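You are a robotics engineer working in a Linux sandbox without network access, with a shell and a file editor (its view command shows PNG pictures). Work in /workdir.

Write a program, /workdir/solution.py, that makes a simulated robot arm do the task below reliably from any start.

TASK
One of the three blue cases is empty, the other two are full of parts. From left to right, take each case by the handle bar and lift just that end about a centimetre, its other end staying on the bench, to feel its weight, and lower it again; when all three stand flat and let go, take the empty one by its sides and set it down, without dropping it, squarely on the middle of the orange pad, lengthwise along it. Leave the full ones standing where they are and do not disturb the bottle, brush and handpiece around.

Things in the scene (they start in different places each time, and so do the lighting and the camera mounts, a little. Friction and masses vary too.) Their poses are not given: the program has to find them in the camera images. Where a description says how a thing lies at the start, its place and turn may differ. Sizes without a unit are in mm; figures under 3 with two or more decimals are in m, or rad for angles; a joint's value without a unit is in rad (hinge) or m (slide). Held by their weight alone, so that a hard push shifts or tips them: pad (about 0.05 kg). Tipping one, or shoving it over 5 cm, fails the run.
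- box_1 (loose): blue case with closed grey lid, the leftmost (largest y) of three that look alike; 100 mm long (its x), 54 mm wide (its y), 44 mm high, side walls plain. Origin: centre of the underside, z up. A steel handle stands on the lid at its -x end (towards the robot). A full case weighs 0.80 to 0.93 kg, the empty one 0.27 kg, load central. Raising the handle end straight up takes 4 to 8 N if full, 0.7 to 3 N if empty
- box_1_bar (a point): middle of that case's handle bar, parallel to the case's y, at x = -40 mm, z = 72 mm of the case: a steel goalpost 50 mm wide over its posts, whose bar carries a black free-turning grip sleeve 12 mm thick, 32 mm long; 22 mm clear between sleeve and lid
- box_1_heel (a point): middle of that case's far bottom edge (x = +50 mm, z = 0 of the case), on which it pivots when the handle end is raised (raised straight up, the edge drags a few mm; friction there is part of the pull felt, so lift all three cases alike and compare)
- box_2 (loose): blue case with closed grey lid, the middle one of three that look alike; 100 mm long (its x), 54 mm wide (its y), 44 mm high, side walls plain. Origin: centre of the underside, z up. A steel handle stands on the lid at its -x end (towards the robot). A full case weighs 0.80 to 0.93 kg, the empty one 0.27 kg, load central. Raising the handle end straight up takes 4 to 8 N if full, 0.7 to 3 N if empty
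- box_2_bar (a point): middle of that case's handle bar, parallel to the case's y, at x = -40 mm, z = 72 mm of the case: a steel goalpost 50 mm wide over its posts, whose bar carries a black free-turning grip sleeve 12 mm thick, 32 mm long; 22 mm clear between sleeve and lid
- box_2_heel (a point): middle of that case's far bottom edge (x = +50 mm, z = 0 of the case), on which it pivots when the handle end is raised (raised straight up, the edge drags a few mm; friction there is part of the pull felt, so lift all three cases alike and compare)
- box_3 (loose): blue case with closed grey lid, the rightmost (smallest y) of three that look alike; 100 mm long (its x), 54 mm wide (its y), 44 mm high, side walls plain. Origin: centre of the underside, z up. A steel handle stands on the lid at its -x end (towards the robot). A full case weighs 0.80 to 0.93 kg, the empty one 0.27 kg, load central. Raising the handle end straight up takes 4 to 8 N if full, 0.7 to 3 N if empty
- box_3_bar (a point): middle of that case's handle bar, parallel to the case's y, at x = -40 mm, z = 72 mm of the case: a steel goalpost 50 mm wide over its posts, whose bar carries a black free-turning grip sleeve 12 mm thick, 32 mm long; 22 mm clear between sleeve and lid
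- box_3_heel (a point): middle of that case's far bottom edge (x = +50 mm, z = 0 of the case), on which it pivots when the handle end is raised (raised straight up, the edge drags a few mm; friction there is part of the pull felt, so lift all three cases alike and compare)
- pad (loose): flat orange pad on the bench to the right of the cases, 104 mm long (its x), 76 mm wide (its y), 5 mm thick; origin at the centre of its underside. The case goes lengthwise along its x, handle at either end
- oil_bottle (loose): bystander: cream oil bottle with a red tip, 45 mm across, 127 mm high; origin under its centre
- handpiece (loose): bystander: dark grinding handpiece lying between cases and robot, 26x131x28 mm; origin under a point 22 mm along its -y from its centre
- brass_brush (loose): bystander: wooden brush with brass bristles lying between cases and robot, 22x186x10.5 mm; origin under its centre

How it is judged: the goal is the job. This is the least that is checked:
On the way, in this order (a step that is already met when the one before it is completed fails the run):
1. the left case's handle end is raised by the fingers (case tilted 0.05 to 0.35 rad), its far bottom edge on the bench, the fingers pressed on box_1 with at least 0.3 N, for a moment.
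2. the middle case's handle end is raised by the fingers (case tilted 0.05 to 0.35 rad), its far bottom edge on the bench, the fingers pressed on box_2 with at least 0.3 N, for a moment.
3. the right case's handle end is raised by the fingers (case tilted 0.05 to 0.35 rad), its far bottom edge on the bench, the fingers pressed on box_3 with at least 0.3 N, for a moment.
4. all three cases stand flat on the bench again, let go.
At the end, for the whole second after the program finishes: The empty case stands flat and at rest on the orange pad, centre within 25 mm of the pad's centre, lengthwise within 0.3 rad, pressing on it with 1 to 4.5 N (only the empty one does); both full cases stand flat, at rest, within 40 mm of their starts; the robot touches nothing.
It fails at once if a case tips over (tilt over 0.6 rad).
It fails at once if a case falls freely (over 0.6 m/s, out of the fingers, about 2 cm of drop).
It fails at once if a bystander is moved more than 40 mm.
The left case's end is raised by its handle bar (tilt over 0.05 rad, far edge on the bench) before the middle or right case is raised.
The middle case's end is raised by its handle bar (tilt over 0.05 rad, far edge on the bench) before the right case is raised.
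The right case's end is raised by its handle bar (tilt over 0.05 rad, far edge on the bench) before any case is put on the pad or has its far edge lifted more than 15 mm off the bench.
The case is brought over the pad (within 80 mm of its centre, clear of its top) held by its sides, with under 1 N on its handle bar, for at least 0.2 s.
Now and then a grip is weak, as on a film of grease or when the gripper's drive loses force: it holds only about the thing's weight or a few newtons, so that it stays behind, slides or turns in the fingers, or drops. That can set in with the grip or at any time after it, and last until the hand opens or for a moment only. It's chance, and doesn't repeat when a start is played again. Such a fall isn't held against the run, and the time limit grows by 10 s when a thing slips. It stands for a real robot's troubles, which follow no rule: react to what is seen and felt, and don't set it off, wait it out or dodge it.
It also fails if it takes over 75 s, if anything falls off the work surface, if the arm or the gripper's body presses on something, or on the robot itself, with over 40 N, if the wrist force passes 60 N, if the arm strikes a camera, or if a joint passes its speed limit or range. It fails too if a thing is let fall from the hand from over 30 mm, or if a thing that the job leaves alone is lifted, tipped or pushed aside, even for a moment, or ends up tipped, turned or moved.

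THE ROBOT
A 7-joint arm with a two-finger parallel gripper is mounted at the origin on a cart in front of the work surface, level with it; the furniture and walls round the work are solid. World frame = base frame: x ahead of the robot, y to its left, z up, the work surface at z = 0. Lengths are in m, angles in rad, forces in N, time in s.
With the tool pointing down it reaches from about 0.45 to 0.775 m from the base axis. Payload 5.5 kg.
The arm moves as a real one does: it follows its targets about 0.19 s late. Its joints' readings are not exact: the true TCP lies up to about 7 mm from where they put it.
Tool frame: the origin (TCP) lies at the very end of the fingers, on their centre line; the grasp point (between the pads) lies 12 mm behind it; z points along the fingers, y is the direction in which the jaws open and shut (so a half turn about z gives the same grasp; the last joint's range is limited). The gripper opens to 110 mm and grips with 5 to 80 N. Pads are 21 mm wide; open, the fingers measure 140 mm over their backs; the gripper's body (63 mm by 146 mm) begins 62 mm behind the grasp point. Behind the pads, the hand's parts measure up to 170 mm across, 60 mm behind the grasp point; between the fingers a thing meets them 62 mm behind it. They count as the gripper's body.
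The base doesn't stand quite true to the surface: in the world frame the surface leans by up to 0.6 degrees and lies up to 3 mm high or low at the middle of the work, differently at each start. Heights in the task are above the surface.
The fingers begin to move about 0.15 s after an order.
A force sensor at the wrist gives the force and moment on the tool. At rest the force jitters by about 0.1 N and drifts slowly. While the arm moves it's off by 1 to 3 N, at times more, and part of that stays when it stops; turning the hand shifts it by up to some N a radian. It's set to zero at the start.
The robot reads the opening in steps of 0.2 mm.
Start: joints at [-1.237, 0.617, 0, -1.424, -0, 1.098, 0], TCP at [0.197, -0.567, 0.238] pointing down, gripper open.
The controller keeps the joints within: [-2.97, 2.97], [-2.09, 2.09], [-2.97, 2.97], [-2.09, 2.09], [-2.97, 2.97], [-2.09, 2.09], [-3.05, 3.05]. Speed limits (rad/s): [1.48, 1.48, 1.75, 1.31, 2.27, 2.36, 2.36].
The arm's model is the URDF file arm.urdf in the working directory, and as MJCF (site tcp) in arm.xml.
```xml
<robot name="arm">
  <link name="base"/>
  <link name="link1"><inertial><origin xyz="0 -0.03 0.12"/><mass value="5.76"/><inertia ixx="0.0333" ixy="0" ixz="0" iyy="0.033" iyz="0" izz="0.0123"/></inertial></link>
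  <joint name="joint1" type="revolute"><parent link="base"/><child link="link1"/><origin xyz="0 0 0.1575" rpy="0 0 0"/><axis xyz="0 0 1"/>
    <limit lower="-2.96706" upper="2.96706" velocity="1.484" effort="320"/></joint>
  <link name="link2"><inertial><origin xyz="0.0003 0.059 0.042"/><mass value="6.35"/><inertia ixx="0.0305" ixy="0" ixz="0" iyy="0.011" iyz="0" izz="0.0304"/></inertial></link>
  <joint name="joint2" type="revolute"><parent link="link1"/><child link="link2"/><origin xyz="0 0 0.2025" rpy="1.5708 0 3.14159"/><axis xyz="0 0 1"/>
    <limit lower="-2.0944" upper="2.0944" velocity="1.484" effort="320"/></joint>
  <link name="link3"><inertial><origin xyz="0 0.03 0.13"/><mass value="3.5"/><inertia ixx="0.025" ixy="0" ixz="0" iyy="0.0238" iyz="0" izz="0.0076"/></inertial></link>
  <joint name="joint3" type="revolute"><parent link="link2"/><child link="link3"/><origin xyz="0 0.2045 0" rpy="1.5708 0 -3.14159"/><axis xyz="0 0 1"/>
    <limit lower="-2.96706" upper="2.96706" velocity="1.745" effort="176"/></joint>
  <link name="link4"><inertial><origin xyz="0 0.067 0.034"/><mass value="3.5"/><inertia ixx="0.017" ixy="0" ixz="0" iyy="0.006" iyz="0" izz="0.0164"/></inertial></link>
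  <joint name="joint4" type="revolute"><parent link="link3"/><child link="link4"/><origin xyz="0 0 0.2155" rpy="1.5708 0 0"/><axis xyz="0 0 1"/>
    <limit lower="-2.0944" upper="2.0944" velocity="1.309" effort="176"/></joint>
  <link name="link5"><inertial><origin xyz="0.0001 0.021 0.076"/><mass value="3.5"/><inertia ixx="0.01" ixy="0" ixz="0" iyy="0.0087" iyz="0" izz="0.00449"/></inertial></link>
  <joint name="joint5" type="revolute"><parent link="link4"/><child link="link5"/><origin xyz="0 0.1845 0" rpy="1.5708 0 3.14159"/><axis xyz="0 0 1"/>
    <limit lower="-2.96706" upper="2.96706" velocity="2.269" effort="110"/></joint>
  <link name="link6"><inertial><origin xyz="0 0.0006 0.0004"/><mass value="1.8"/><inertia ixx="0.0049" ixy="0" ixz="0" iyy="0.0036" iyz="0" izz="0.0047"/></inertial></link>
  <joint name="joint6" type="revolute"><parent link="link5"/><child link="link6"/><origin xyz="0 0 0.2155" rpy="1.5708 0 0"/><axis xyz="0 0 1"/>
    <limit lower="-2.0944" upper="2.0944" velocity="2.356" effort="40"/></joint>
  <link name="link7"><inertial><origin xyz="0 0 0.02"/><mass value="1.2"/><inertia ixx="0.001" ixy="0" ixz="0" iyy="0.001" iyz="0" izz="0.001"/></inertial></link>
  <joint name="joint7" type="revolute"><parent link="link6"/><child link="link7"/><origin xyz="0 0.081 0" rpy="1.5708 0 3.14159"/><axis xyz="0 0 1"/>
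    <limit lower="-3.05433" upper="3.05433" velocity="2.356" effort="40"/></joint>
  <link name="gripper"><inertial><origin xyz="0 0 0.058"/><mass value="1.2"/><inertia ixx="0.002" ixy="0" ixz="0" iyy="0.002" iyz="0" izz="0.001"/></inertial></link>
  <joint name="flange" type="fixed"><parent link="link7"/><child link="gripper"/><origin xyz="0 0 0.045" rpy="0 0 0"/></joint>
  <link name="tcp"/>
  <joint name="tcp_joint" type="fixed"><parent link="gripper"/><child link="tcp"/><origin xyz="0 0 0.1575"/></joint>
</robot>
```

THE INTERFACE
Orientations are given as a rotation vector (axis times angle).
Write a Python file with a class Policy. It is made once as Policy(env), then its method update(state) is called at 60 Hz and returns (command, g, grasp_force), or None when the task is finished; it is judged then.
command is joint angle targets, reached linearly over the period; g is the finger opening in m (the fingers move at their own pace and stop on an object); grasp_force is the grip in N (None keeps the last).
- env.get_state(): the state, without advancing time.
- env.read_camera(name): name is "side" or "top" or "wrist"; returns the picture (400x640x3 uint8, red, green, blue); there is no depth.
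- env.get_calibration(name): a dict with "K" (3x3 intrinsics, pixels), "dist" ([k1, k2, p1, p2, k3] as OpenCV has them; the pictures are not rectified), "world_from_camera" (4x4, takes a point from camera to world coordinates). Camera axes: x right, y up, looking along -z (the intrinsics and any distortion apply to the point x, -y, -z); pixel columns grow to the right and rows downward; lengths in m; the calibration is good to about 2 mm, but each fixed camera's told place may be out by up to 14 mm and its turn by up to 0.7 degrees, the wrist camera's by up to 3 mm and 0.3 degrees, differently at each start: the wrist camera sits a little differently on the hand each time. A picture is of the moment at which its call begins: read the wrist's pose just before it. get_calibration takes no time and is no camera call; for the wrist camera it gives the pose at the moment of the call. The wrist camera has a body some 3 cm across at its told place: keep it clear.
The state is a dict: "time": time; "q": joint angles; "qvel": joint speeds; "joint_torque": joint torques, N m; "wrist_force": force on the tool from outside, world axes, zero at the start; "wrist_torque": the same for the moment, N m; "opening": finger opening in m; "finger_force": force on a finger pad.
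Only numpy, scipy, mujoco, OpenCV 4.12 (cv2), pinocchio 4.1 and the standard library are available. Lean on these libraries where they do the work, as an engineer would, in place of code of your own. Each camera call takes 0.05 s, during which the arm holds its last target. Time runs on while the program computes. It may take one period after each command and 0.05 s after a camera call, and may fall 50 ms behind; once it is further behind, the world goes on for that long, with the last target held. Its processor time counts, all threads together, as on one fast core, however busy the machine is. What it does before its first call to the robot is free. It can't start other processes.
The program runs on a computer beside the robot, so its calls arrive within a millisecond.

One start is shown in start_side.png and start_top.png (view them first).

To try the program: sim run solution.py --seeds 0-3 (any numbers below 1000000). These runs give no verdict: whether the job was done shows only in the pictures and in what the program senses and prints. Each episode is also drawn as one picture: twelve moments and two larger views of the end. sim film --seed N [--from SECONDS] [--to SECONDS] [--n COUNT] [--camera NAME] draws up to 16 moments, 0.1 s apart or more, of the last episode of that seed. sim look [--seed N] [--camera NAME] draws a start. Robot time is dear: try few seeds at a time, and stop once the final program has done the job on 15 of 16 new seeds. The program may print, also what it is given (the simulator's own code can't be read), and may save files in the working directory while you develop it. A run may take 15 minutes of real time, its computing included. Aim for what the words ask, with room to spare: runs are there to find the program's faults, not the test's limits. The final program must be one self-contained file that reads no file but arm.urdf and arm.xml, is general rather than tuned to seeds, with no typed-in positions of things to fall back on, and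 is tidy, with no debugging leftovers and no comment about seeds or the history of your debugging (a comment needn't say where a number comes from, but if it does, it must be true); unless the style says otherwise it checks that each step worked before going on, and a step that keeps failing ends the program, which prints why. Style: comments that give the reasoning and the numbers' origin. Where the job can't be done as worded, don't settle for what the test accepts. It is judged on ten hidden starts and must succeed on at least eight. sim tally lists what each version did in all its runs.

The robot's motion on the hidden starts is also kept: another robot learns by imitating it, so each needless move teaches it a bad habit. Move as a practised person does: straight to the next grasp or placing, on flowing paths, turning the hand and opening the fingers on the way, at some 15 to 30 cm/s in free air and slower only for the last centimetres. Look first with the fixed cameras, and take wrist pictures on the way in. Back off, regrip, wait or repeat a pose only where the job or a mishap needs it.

```bash
cd /workdir; ls -la; cat arm.xml; sim --help; nproc
```

View /workdir/start_side.png

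View /workdir/start_top.png

```text
total 652
drwxr-xr-x  3 agent agent   4096 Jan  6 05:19 .
drwxr-xr-x 23 root  root    4096 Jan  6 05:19 ..
-rw-r--r--  1 agent agent   3287 Jan  1  1970 arm.urdf
-rw-r--r--  1 agent agent   2241 Jan  1  1970 arm.xml
drwxr-xr-x  2 agent agent   4096 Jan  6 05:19 pics
-rw-r--r--  1 agent agent 318625 Jan  1  1970 start_side.png
-rw-r--r--  1 agent agent 325057 Jan  1  1970 start_top.png
<mujoco model="arm">
  <compiler angle="radian" eulerseq="XYZ"/>
  <worldbody>
    <body name="link1" pos="0 0 0.1575" euler="0 0 0">
      <joint name="joint1" axis="0 0 1" range="-2.96706 2.96706" armature="6.61"/>
      <inertial pos="0 -0.03 0.12" mass="5.76" fullinertia="0.0333 0.033 0.0123 0 0 0"/>
      <body name="link2" pos="0 0 0.2025" euler="1.5708 0 3.14159">
        <joint name="joint2" axis="0 0 1" range="-2.0944 2.0944" armature="6.61"/>
        <inertial pos="0.0003 0.059 0.042" mass="6.35" fullinertia="0.0305 0.011 0.0304 0 0 0"/>
        <body name="link3" pos="0 0.2045 0" euler="1.5708 0 -3.14159">
          <joint name="joint3" axis="0 0 1" range="-2.96706 2.96706" armature="3.13"/>
          <inertial pos="0 0.03 0.13" mass="3.5" fullinertia="0.025 0.0238 0.0076 0 0 0"/>
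          <body name="link4" pos="0 0 0.2155" euler="1.5708 0 0">
            <joint name="joint4" axis="0 0 1" range="-2.0944 2.0944" armature="3.13"/>
            <inertial pos="0 0.067 0.034" mass="3.5" fullinertia="0.017 0.006 0.0164 0 0 0"/>
            <body name="link5" pos="0 0.1845 0" euler="1.5708 0 3.14159">
              <joint name="joint5" axis="0 0 1" range="-2.96706 2.96706" armature="1.76"/>
              <inertial pos="0.0001 0.021 0.076" mass="3.5" fullinertia="0.01 0.0087 0.00449 0 0 0"/>
              <body name="link6" pos="0 0 0.2155" euler="1.5708 0 0">
                <joint name="joint6" axis="0 0 1" range="-2.0944 2.0944" armature="0.514"/>
                <inertial pos="0 0.0006 0.0004" mass="1.8" fullinertia="0.0049 0.0036 0.0047 0 0 0"/>
                <body name="link7" pos="0 0.081 0" euler="1.5708 0 3.14159">
                  <joint name="joint7" axis="0 0 1" range="-3.05433 3.05433" armature="0.504"/>
                  <inertial pos="0 0 0.02" mass="1.2" fullinertia="0.001 0.001 0.001 0 0 0"/>
                  <body name="gripper" pos="0 0 0.045" euler="0 0 0">
                    <inertial pos="0 0 0.058" mass="1.2" diaginertia="0.002 0.002 0.001"/>
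                    <site name="tcp" pos="0 0 0.1575"/>
                  </body>
                </body>
              </body>
            </body>
          </body>
        </body>
      </body>
    </body>
  </worldbody>
</mujoco>usage: sim [-h] {run,look,film,tally} ...

positional arguments:
  {run,look,film,tally}

options:
  -h, --help            show this help message and exit
4
```

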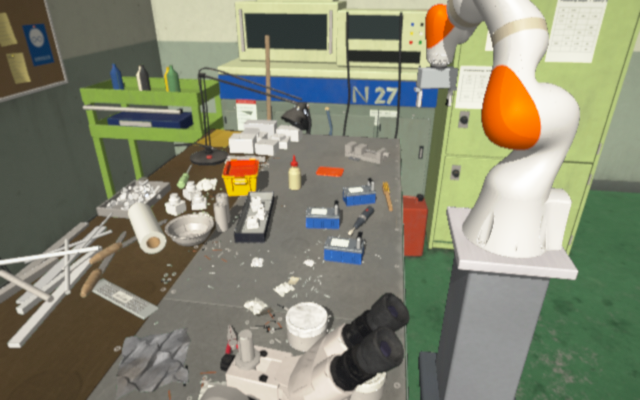

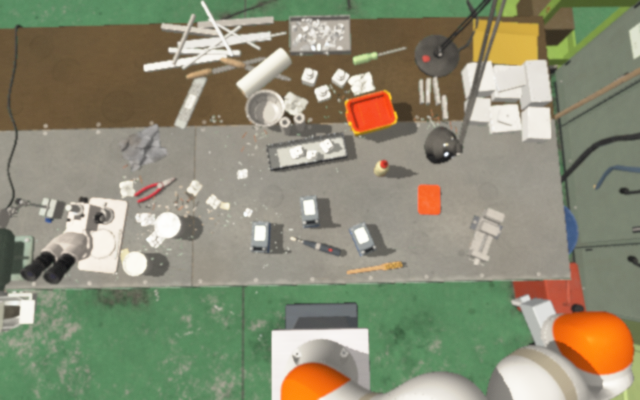

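```bash
cd /workdir; sim run --help; sim look --help; sim film --help; sim tally; ls pics; python3 -c "import cv2,scipy,mujoco;print(cv2.__version__,scipy.__version__,mujoco.__version__)"; python3 -c "import matplotlib"
```

```bash
cd /workdir; mkdir -p dev; cat > dev/probe.py <<'E'
import numpy as np, cv2, pickle, time, os
class Policy:
    def __init__(s, env):
        s.env=env
        d={'state':env.get_state()}
        for n in ['side','top','wrist']:
            d[n+'_cal']=env.get_calibration(n); d[n]=env.read_camera(n)
        print({k:v for k,v in d.items() if k not in ('side','top','wrist')})
        i=0
        while os.path.exists(f'/workdir/dev/start{i}.pkl'): i+=1
        pickle.dump(d,open(f'/workdir/dev/start{i}.pkl','wb'))
    def update(s,st): return None
E
sim run dev/probe.py --seeds 0
```

```text
usage: sim run [-h] [--seeds SEEDS] [--film] program

positional arguments:
  program

options:
  -h, --help     show this help message and exit
  --seeds SEEDS
  --film
usage: sim look [-h] [--seed SEED] [--camera CAMERA]

options:
  -h, --help       show this help message and exit
  --seed SEED
  --camera CAMERA
usage: sim film [-h] [--seed SEED] [--from START] [--to STOP] [--n N]
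                [--camera CAMERA]

options:
  -h, --help       show this help message and exit
  --seed SEED
  --from START
  --to STOP
  --n N
  --camera CAMERA
no runs yet
4.12.0 1.16.1 3.10.0
Traceback (most recent call last):
  File "<string>", line 1, in <module>
    import matplotlib
ModuleNotFoundError: No module named 'matplotlib'
```

```text
seed 0: ran (1.45 s)
  peaks (forces smoothed over 0.04 s; joint_speed as a share of its limit): {'wrist_N': 0.03, 'joint_speed': 0.0}
  printed:
    {'state': {'time': 0.0, 'q': array([-1.23700135e+00,  6.17299484e-01,  2.50903988e-06, -1.42439907e+00,
           -8.32860137e-08,  1.09829788e+00,  2.43469952e-06]), 'qvel': array([-0.00050678, -0.00049757, -0.00071728, -0.00028106,  0.0006024 ,
            0.00112181,  0.00029978]), 'joint_torque': array([-9.71715827e-02, -6.02687584e+01, -5.27109148e-01,  2.47371015e+01,
           -6.41037478e-01,  1.51028180e-03,  1.07587794e-02]), 'wrist_force': array([0., 0., 0.]), 'wrist_torque': array([-0.00195024, -0.00126149, -0.00293348]), 'finger_force': 0.0, 'opening': 0.11050000000000001}, 'side_cal': {'K': array([[421.34754009,   0.        , 322.56413862],
           [  0.        , 421.34754009, 197.08430988],
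           [  0.        ,   0.        ,   1.        ]]), 'dist': array([-0.00143462,  0.        ,  0.        ,  0.        ,  0.        ]), 'world_from_camera': array([[-0.98849325,  0.05682698, -0.14018483,  0.36507917],
           [-0.15104341, -0.42095336,  0.89441833,  1.15420033],
           [-0.00818418,  0.90530048,  0.4246929 ,  0.63123352],
           [ 0.        ,  0.        ,  0.        ,  1.        ]])}, 'top_cal': {'K': array([[409.45661299,   0.        , 321.59314793],
           [  0.        , 409.45661299, 206.63609104],
           [  0.        ,   0.        ,   1.        ]]), 'dist': array([-0.01604326,  0.        ,  0.        ,  0.        ,  0.        ]), 'world_from_camera': array([[-0.00306195,  0.98916257, -0.14679248,  0.3811019 ],
           [-0.999987  , -0.00362715, -0.00358283, -0.01553946],
           [-0.00407644,  0.1467796 ,  0.98916082,  1.3781787 ],
           [ 0.        ,  0.        ,  0.        ,  1.        ]])}, 'wrist_cal': {'K': array([[369.08988882,   0.        , 319.21649633],
           [  0.        , 369.08988882, 203.21164152],
           [  0.        ,   0.        ,   1.        ]]), 'dist': array([0.0233065, 0.       , 0.       , 0.       , 0.       ]), 'world_from_camera': array([[-9.44826044e-01,  3.14602358e-01,  9.12639164e-02,
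             2.37862057e-01],
           [-3.27571777e-01, -9.06826596e-01, -2.65258847e-01,
            -6.29385223e-01],
           [-6.90512119e-04, -2.80518951e-01,  9.59848239e-01,
             3.74369943e-01],
           [ 0.00000000e+00,  0.00000000e+00,  0.00000000e+00,
             1.00000000e+00]])}}
1 run
```

```bash
cd /workdir; ls dev pics; for s in 1 2 3 4 5 6 7 8; do sim look --seed $s --camera top; done; sim look --seed 0 --camera wrist; sim look --seed 1;  ls pics
```

```text
dev:
probe.py
start0.pkl

pics:
picture: /workdir/pics/look_1.png
picture: /workdir/pics/look_2.png
picture: /workdir/pics/look_3.png
picture: /workdir/pics/look_4.png
picture: /workdir/pics/look_5.png
picture: /workdir/pics/look_6.png
picture: /workdir/pics/look_7.png
picture: /workdir/pics/look_8.png
picture: /workdir/pics/look_9.png
picture: /workdir/pics/look_10.png
look_1.png
look_10.png
look_2.png
look_3.png
look_4.png
look_5.png
look_6.png
look_7.png
look_8.png
look_9.png
```

```bash
cd /workdir; python3 -c "
import cv2,numpy as np
ims=[cv2.imread(f'pics/look_{i}.png') for i in range(1,11)]
print([i.shape for i in ims])
c=[cv2.resize(i[90:310,190:510],None,fx=2,fy=2,interpolation=cv2.INTER_CUBIC) for i in ims[:8]]
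cv2.imwrite('dev/m.png',np.vstack([np.hstack(c[:3]),np.hstack(c[3:6]),np.hstack(c[6:8]+[c[0]*0])]))
"
```

View /workdir/dev/m.png

View /workdir/pics/look_9.png

View /workdir/pics/look_10.png

```text
[(400, 640, 3), (400, 640, 3), (400, 640, 3), (400, 640, 3), (400, 640, 3), (400, 640, 3), (400, 640, 3), (400, 640, 3), (400, 640, 3), (400, 640, 3)]
```

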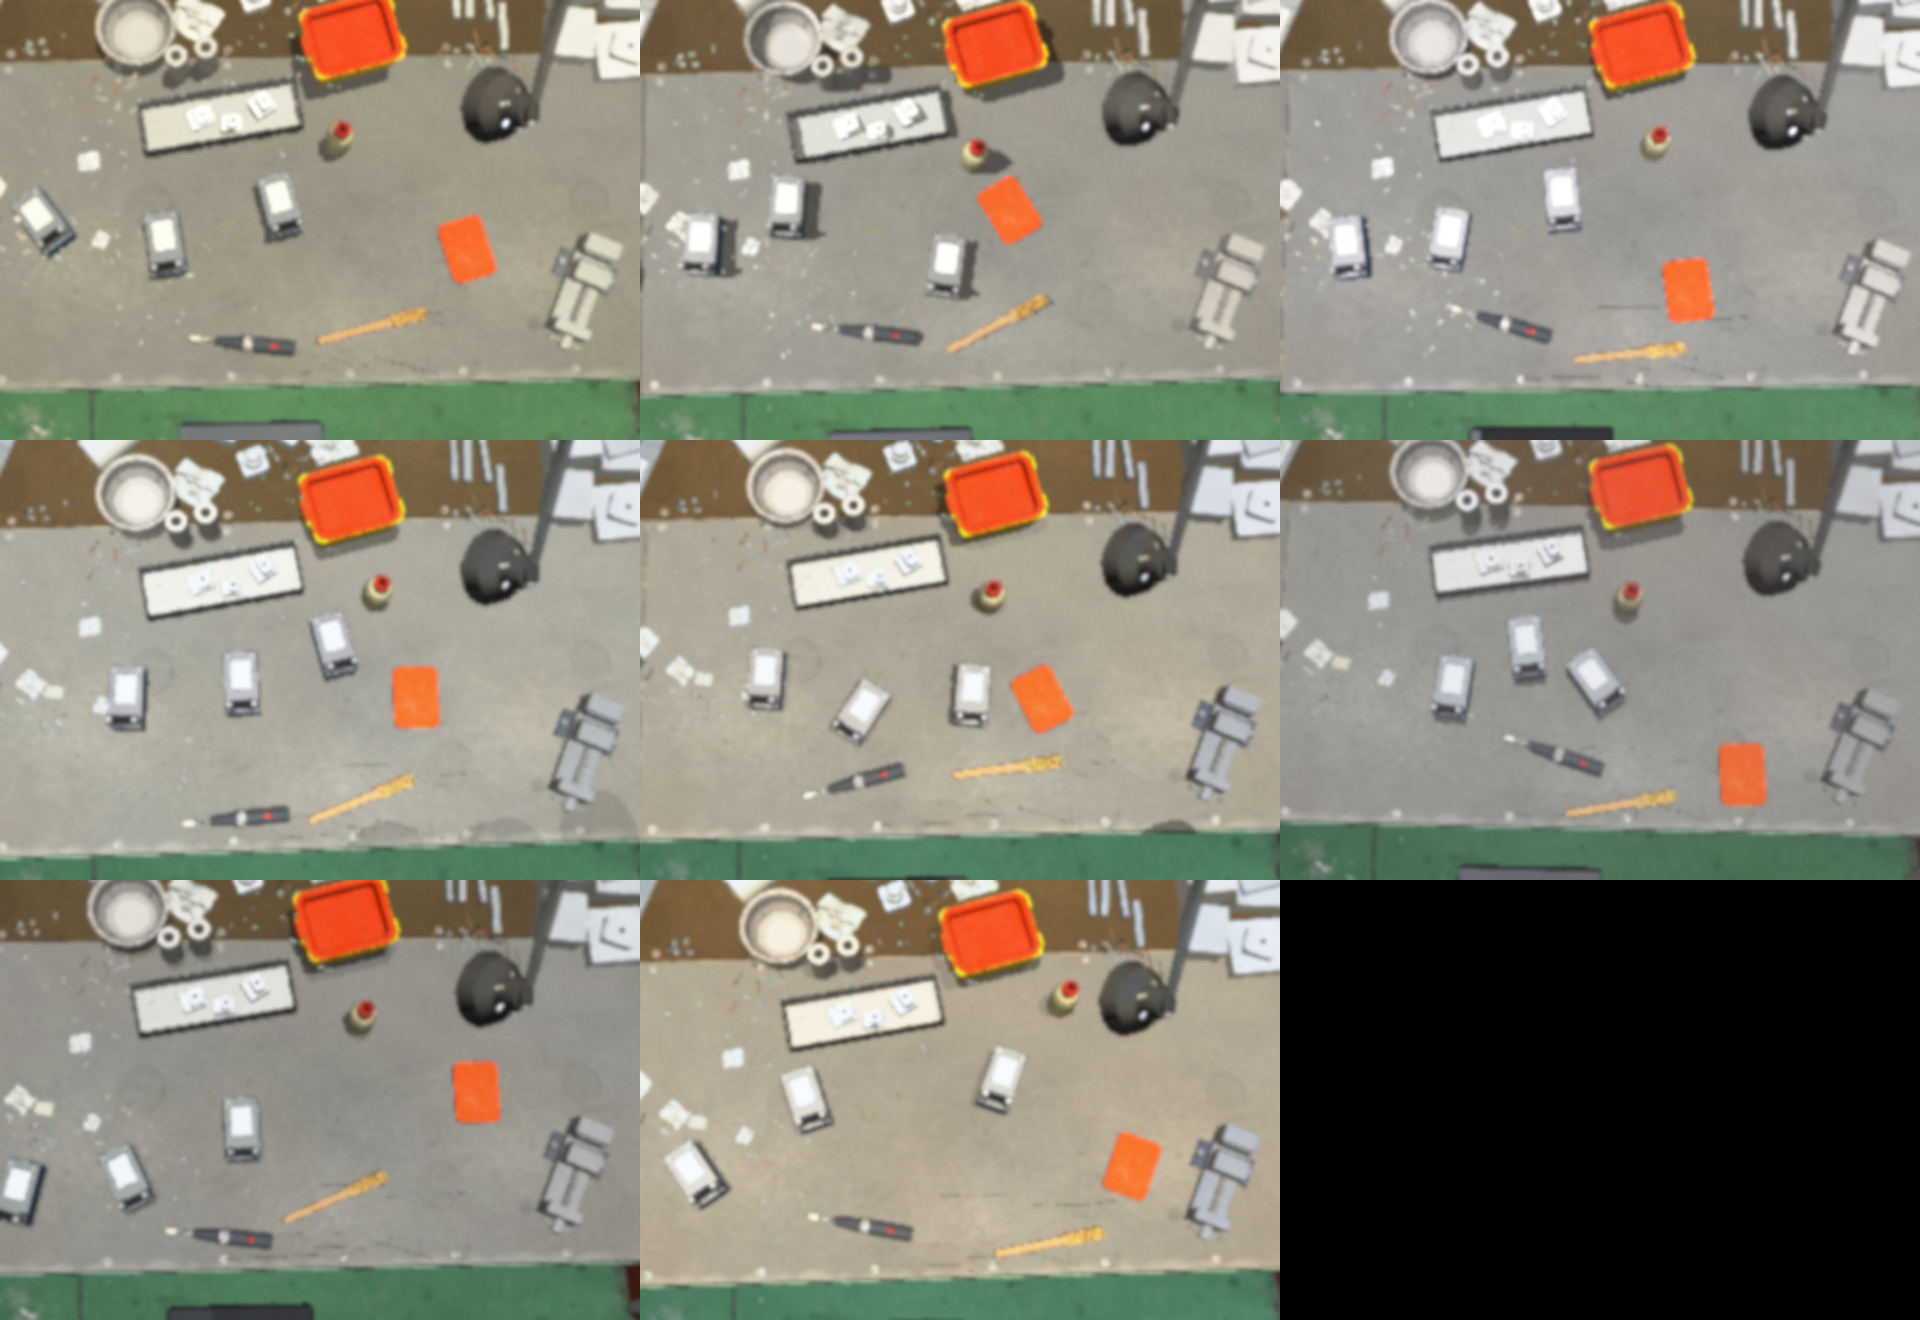

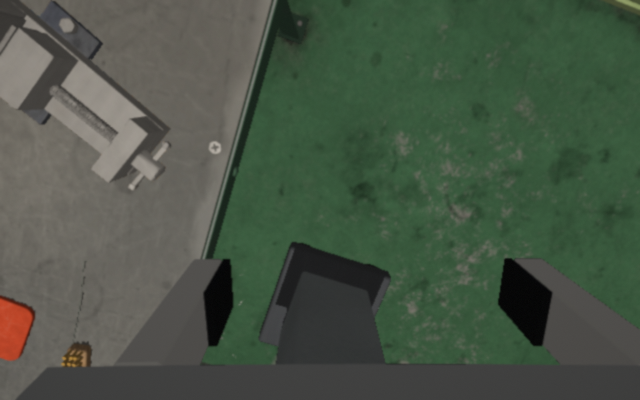

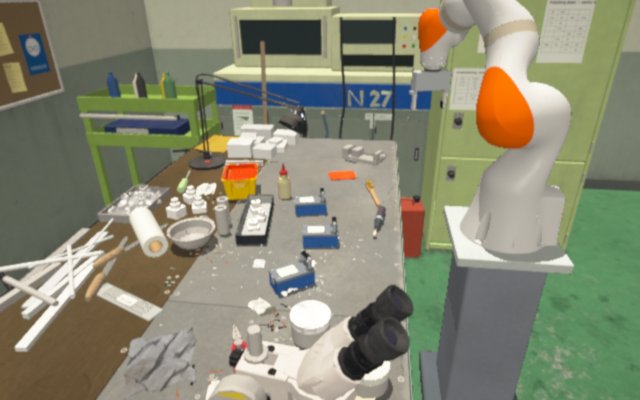

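```bash
cd /workdir; cat > dev/geo.py <<'E'
import numpy as np, cv2, pickle, mujoco
def ray(cal,uv):
    n=cv2.undistortPoints(np.array(uv,float).reshape(-1,1,2),cal['K'],cal['dist']).reshape(-1,2)
    T=cal['world_from_camera']; return T[:3,3], np.c_[n[:,0],-n[:,1],-np.ones(len(n))]@T[:3,:3].T
def onz(cal,uv,z):
    o,d=ray(cal,uv); return o+d*((z-o[2])/d[:,2])[:,None]
def tri(obs):
    A=np.zeros((3,3));b=np.zeros(3)
    for c,uv in obs:
        o,d=ray(c,uv); d=d[0]/np.linalg.norm(d[0]); P=np.eye(3)-np.outer(d,d); A+=P;b+=P@o
    return np.linalg.solve(A,b)
if __name__=='__main__':
    np.set_printoptions(precision=4,suppress=True)
    d=pickle.load(open('dev/start0.pkl','rb'))
    m=mujoco.MjModel.from_xml_path('arm.xml');D=mujoco.MjData(m);D.qpos[:]=d['state']['q'];mujoco.mj_kinematics(m,D)
    T=np.eye(4);T[:3,:3]=D.site_xmat[0].reshape(3,3);T[:3,3]=D.site_xpos[0];print(T);print(np.linalg.inv(T)@d['wrist_cal']['world_from_camera'])
    a=cv2.resize(d['top'][80:300,220:520,::-1],None,fx=4,fy=4,interpolation=cv2.INTER_CUBIC)
    b=cv2.resize(d['side'][80:300,170:470,::-1],None,fx=4,fy=4,interpolation=cv2.INTER_CUBIC)
    cv2.imwrite('dev/m.png',np.hstack([a,b]))
E
python3 dev/geo.py
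```

View /workdir/dev/m.png

```text
[[-0.3276  0.9448  0.0005  0.1966]
 [ 0.9448  0.3276 -0.0015 -0.5669]
 [-0.0016  0.     -1.      0.2375]
 [ 0.      0.      0.      1.    ]]
[[ 0.0001 -0.9594 -0.282  -0.0728]
 [-1.      0.0001 -0.0007  0.0185]
 [ 0.0007  0.282  -0.9594 -0.1367]
 [ 0.      0.      0.      1.    ]]
```

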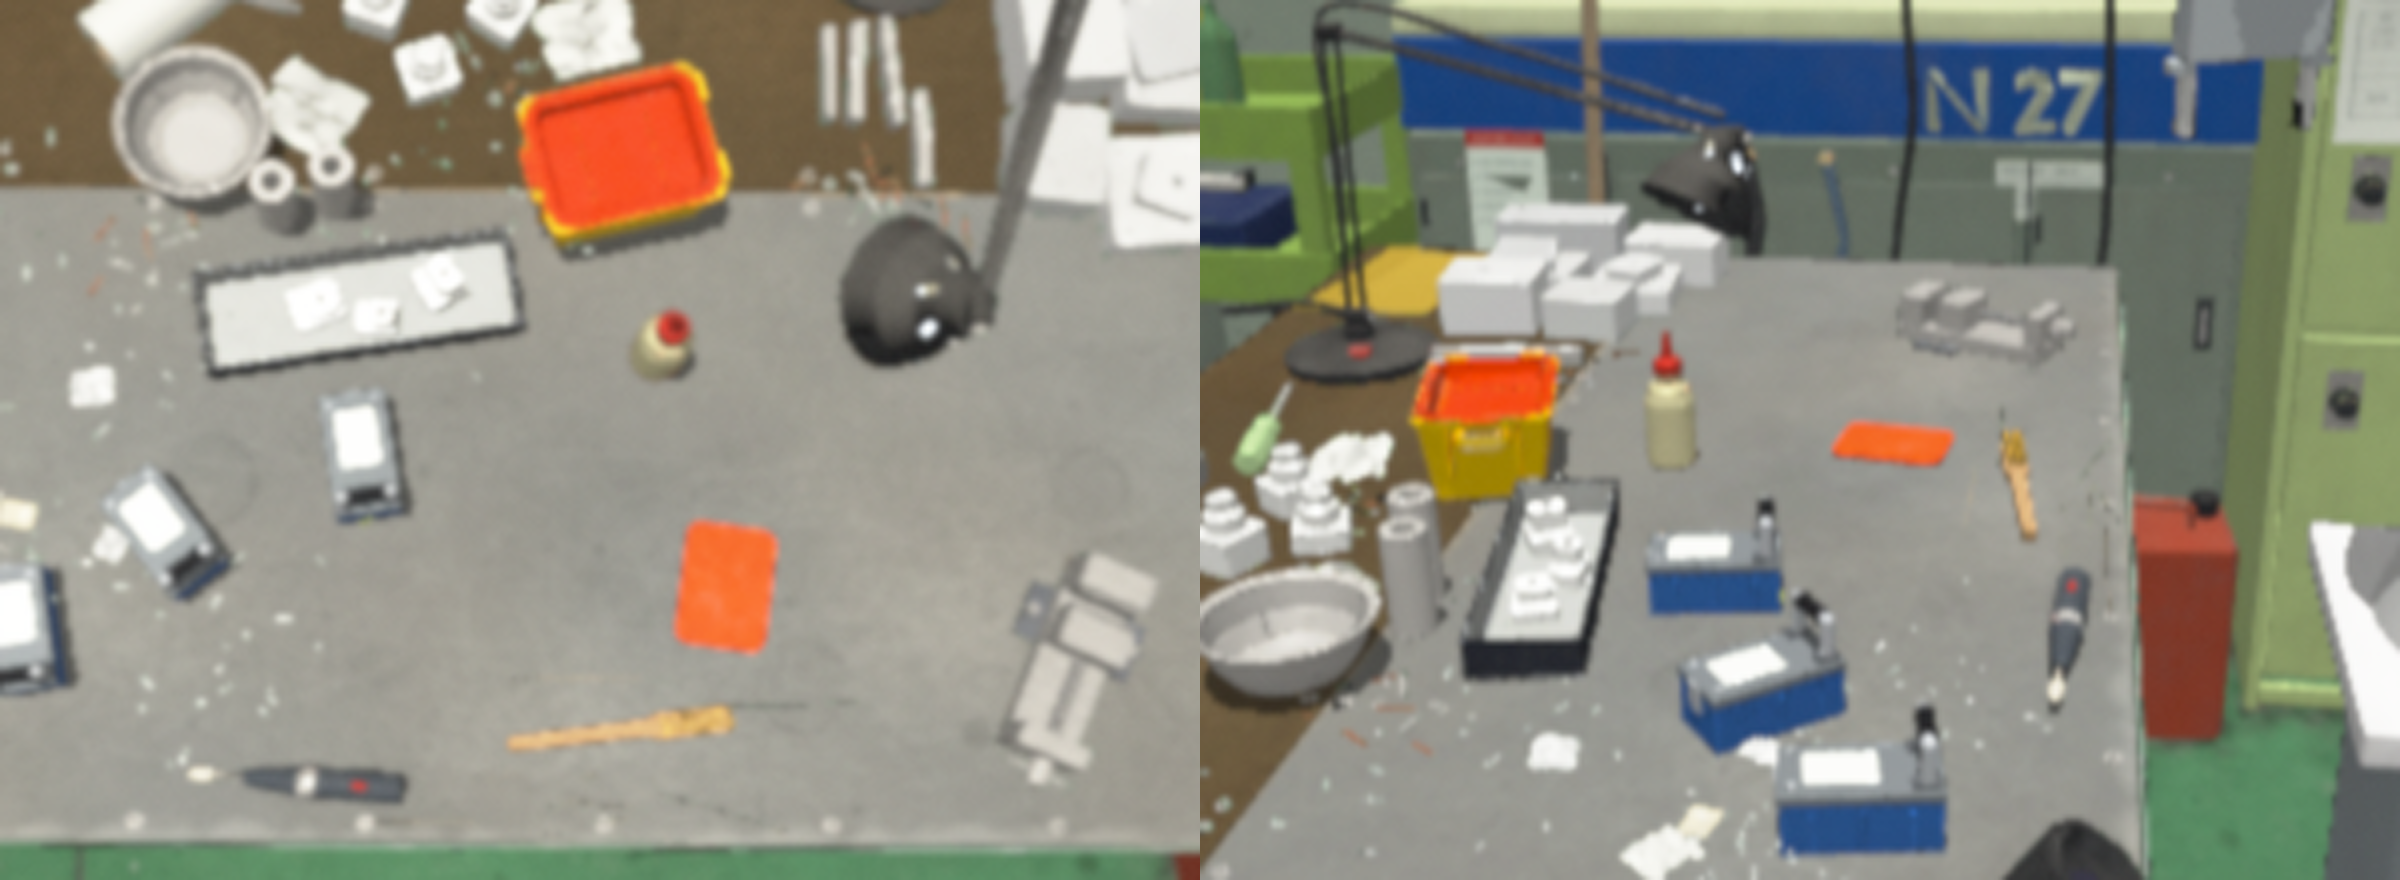

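```bash
cd /workdir; cat > dev/t1.py <<'E'
import sys; sys.path.insert(0,'dev')
from geo import *
np.set_printoptions(precision=4,suppress=True)
d=pickle.load(open('dev/start0.pkl','rb'))
t=lambda x,y:(220+x/4-.375,80+y/4-.375); s=lambda x,y:(170+(x-1200)/4-.375,80+y/4-.375)
T,S=d['top_cal'],d['side_cal']
print('lamp glint',tri([(T,t(928,327)),(S,s(1740,160))]))
print('lamp near rim',tri([(T,t(890,362)),(S,s(1760,250))]))
print('lamp far rim',tri([(T,t(895,217)),(S,s(1645,185))]))
print('lamp left',onz(T,[t(842,300)],.15))
print('bottle tip',tri([(T,t(677,322)),(S,s(1666,333))]))
print('pad',tri([(T,t(727,586)),(S,s(1893,443))]),onz(T,[t(727,586)],.005))
print('vise',tri([(T,t(1115,580)),(S,s(1922,290))]))
for a,b in [((357,435),(1698,547)),((152,517),(1748,664)),((12,612),(1840,768))]: print('label',tri([(T,t(*a)),(S,s(*b))]),onz(T,[t(*a)],.044),onz(S,[s(*b)],.044))
print('sleeve',onz(T,[t(367,493),t(187,573),t(8,672)],.072))
print('cup',tri([(T,(168,225)),(S,(306,317))]))
print('microscope',tri([(T,(38,270)),(S,(390,312))]))
E
python3 dev/t1.py
```

```text
lamp glint [ 0.6791 -0.3905  0.2195]
lamp near rim [ 0.6674 -0.3877  0.1331]
lamp far rim [ 0.7699 -0.3778  0.1959]
lamp left [[ 0.7247 -0.3471  0.15  ]]
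bottle tip [ 0.7163 -0.2273  0.103 ]
pad [ 0.5164 -0.2836 -0.0186] [[ 0.5176 -0.2789  0.005 ]]
vise [ 0.5175 -0.5982  0.0246]
label [0.637  0.031  0.0275] [[0.6405 0.0313 0.044 ]] [[0.6228 0.0633 0.044 ]]
label [0.5666 0.201  0.0322] [[0.5724 0.2001 0.044 ]] [[0.5551 0.2209 0.044 ]]
label [0.4881 0.3148 0.0346] [[0.4944 0.3132 0.044 ]] [[0.4791 0.3286 0.044 ]]
sleeve [[0.5873 0.0222 0.072 ]
 [0.5229 0.1665 0.072 ]
 [0.4442 0.3079 0.072 ]]
cup [0.5126 0.4927 0.0447]
microscope [0.3616 0.744  0.2878]
```

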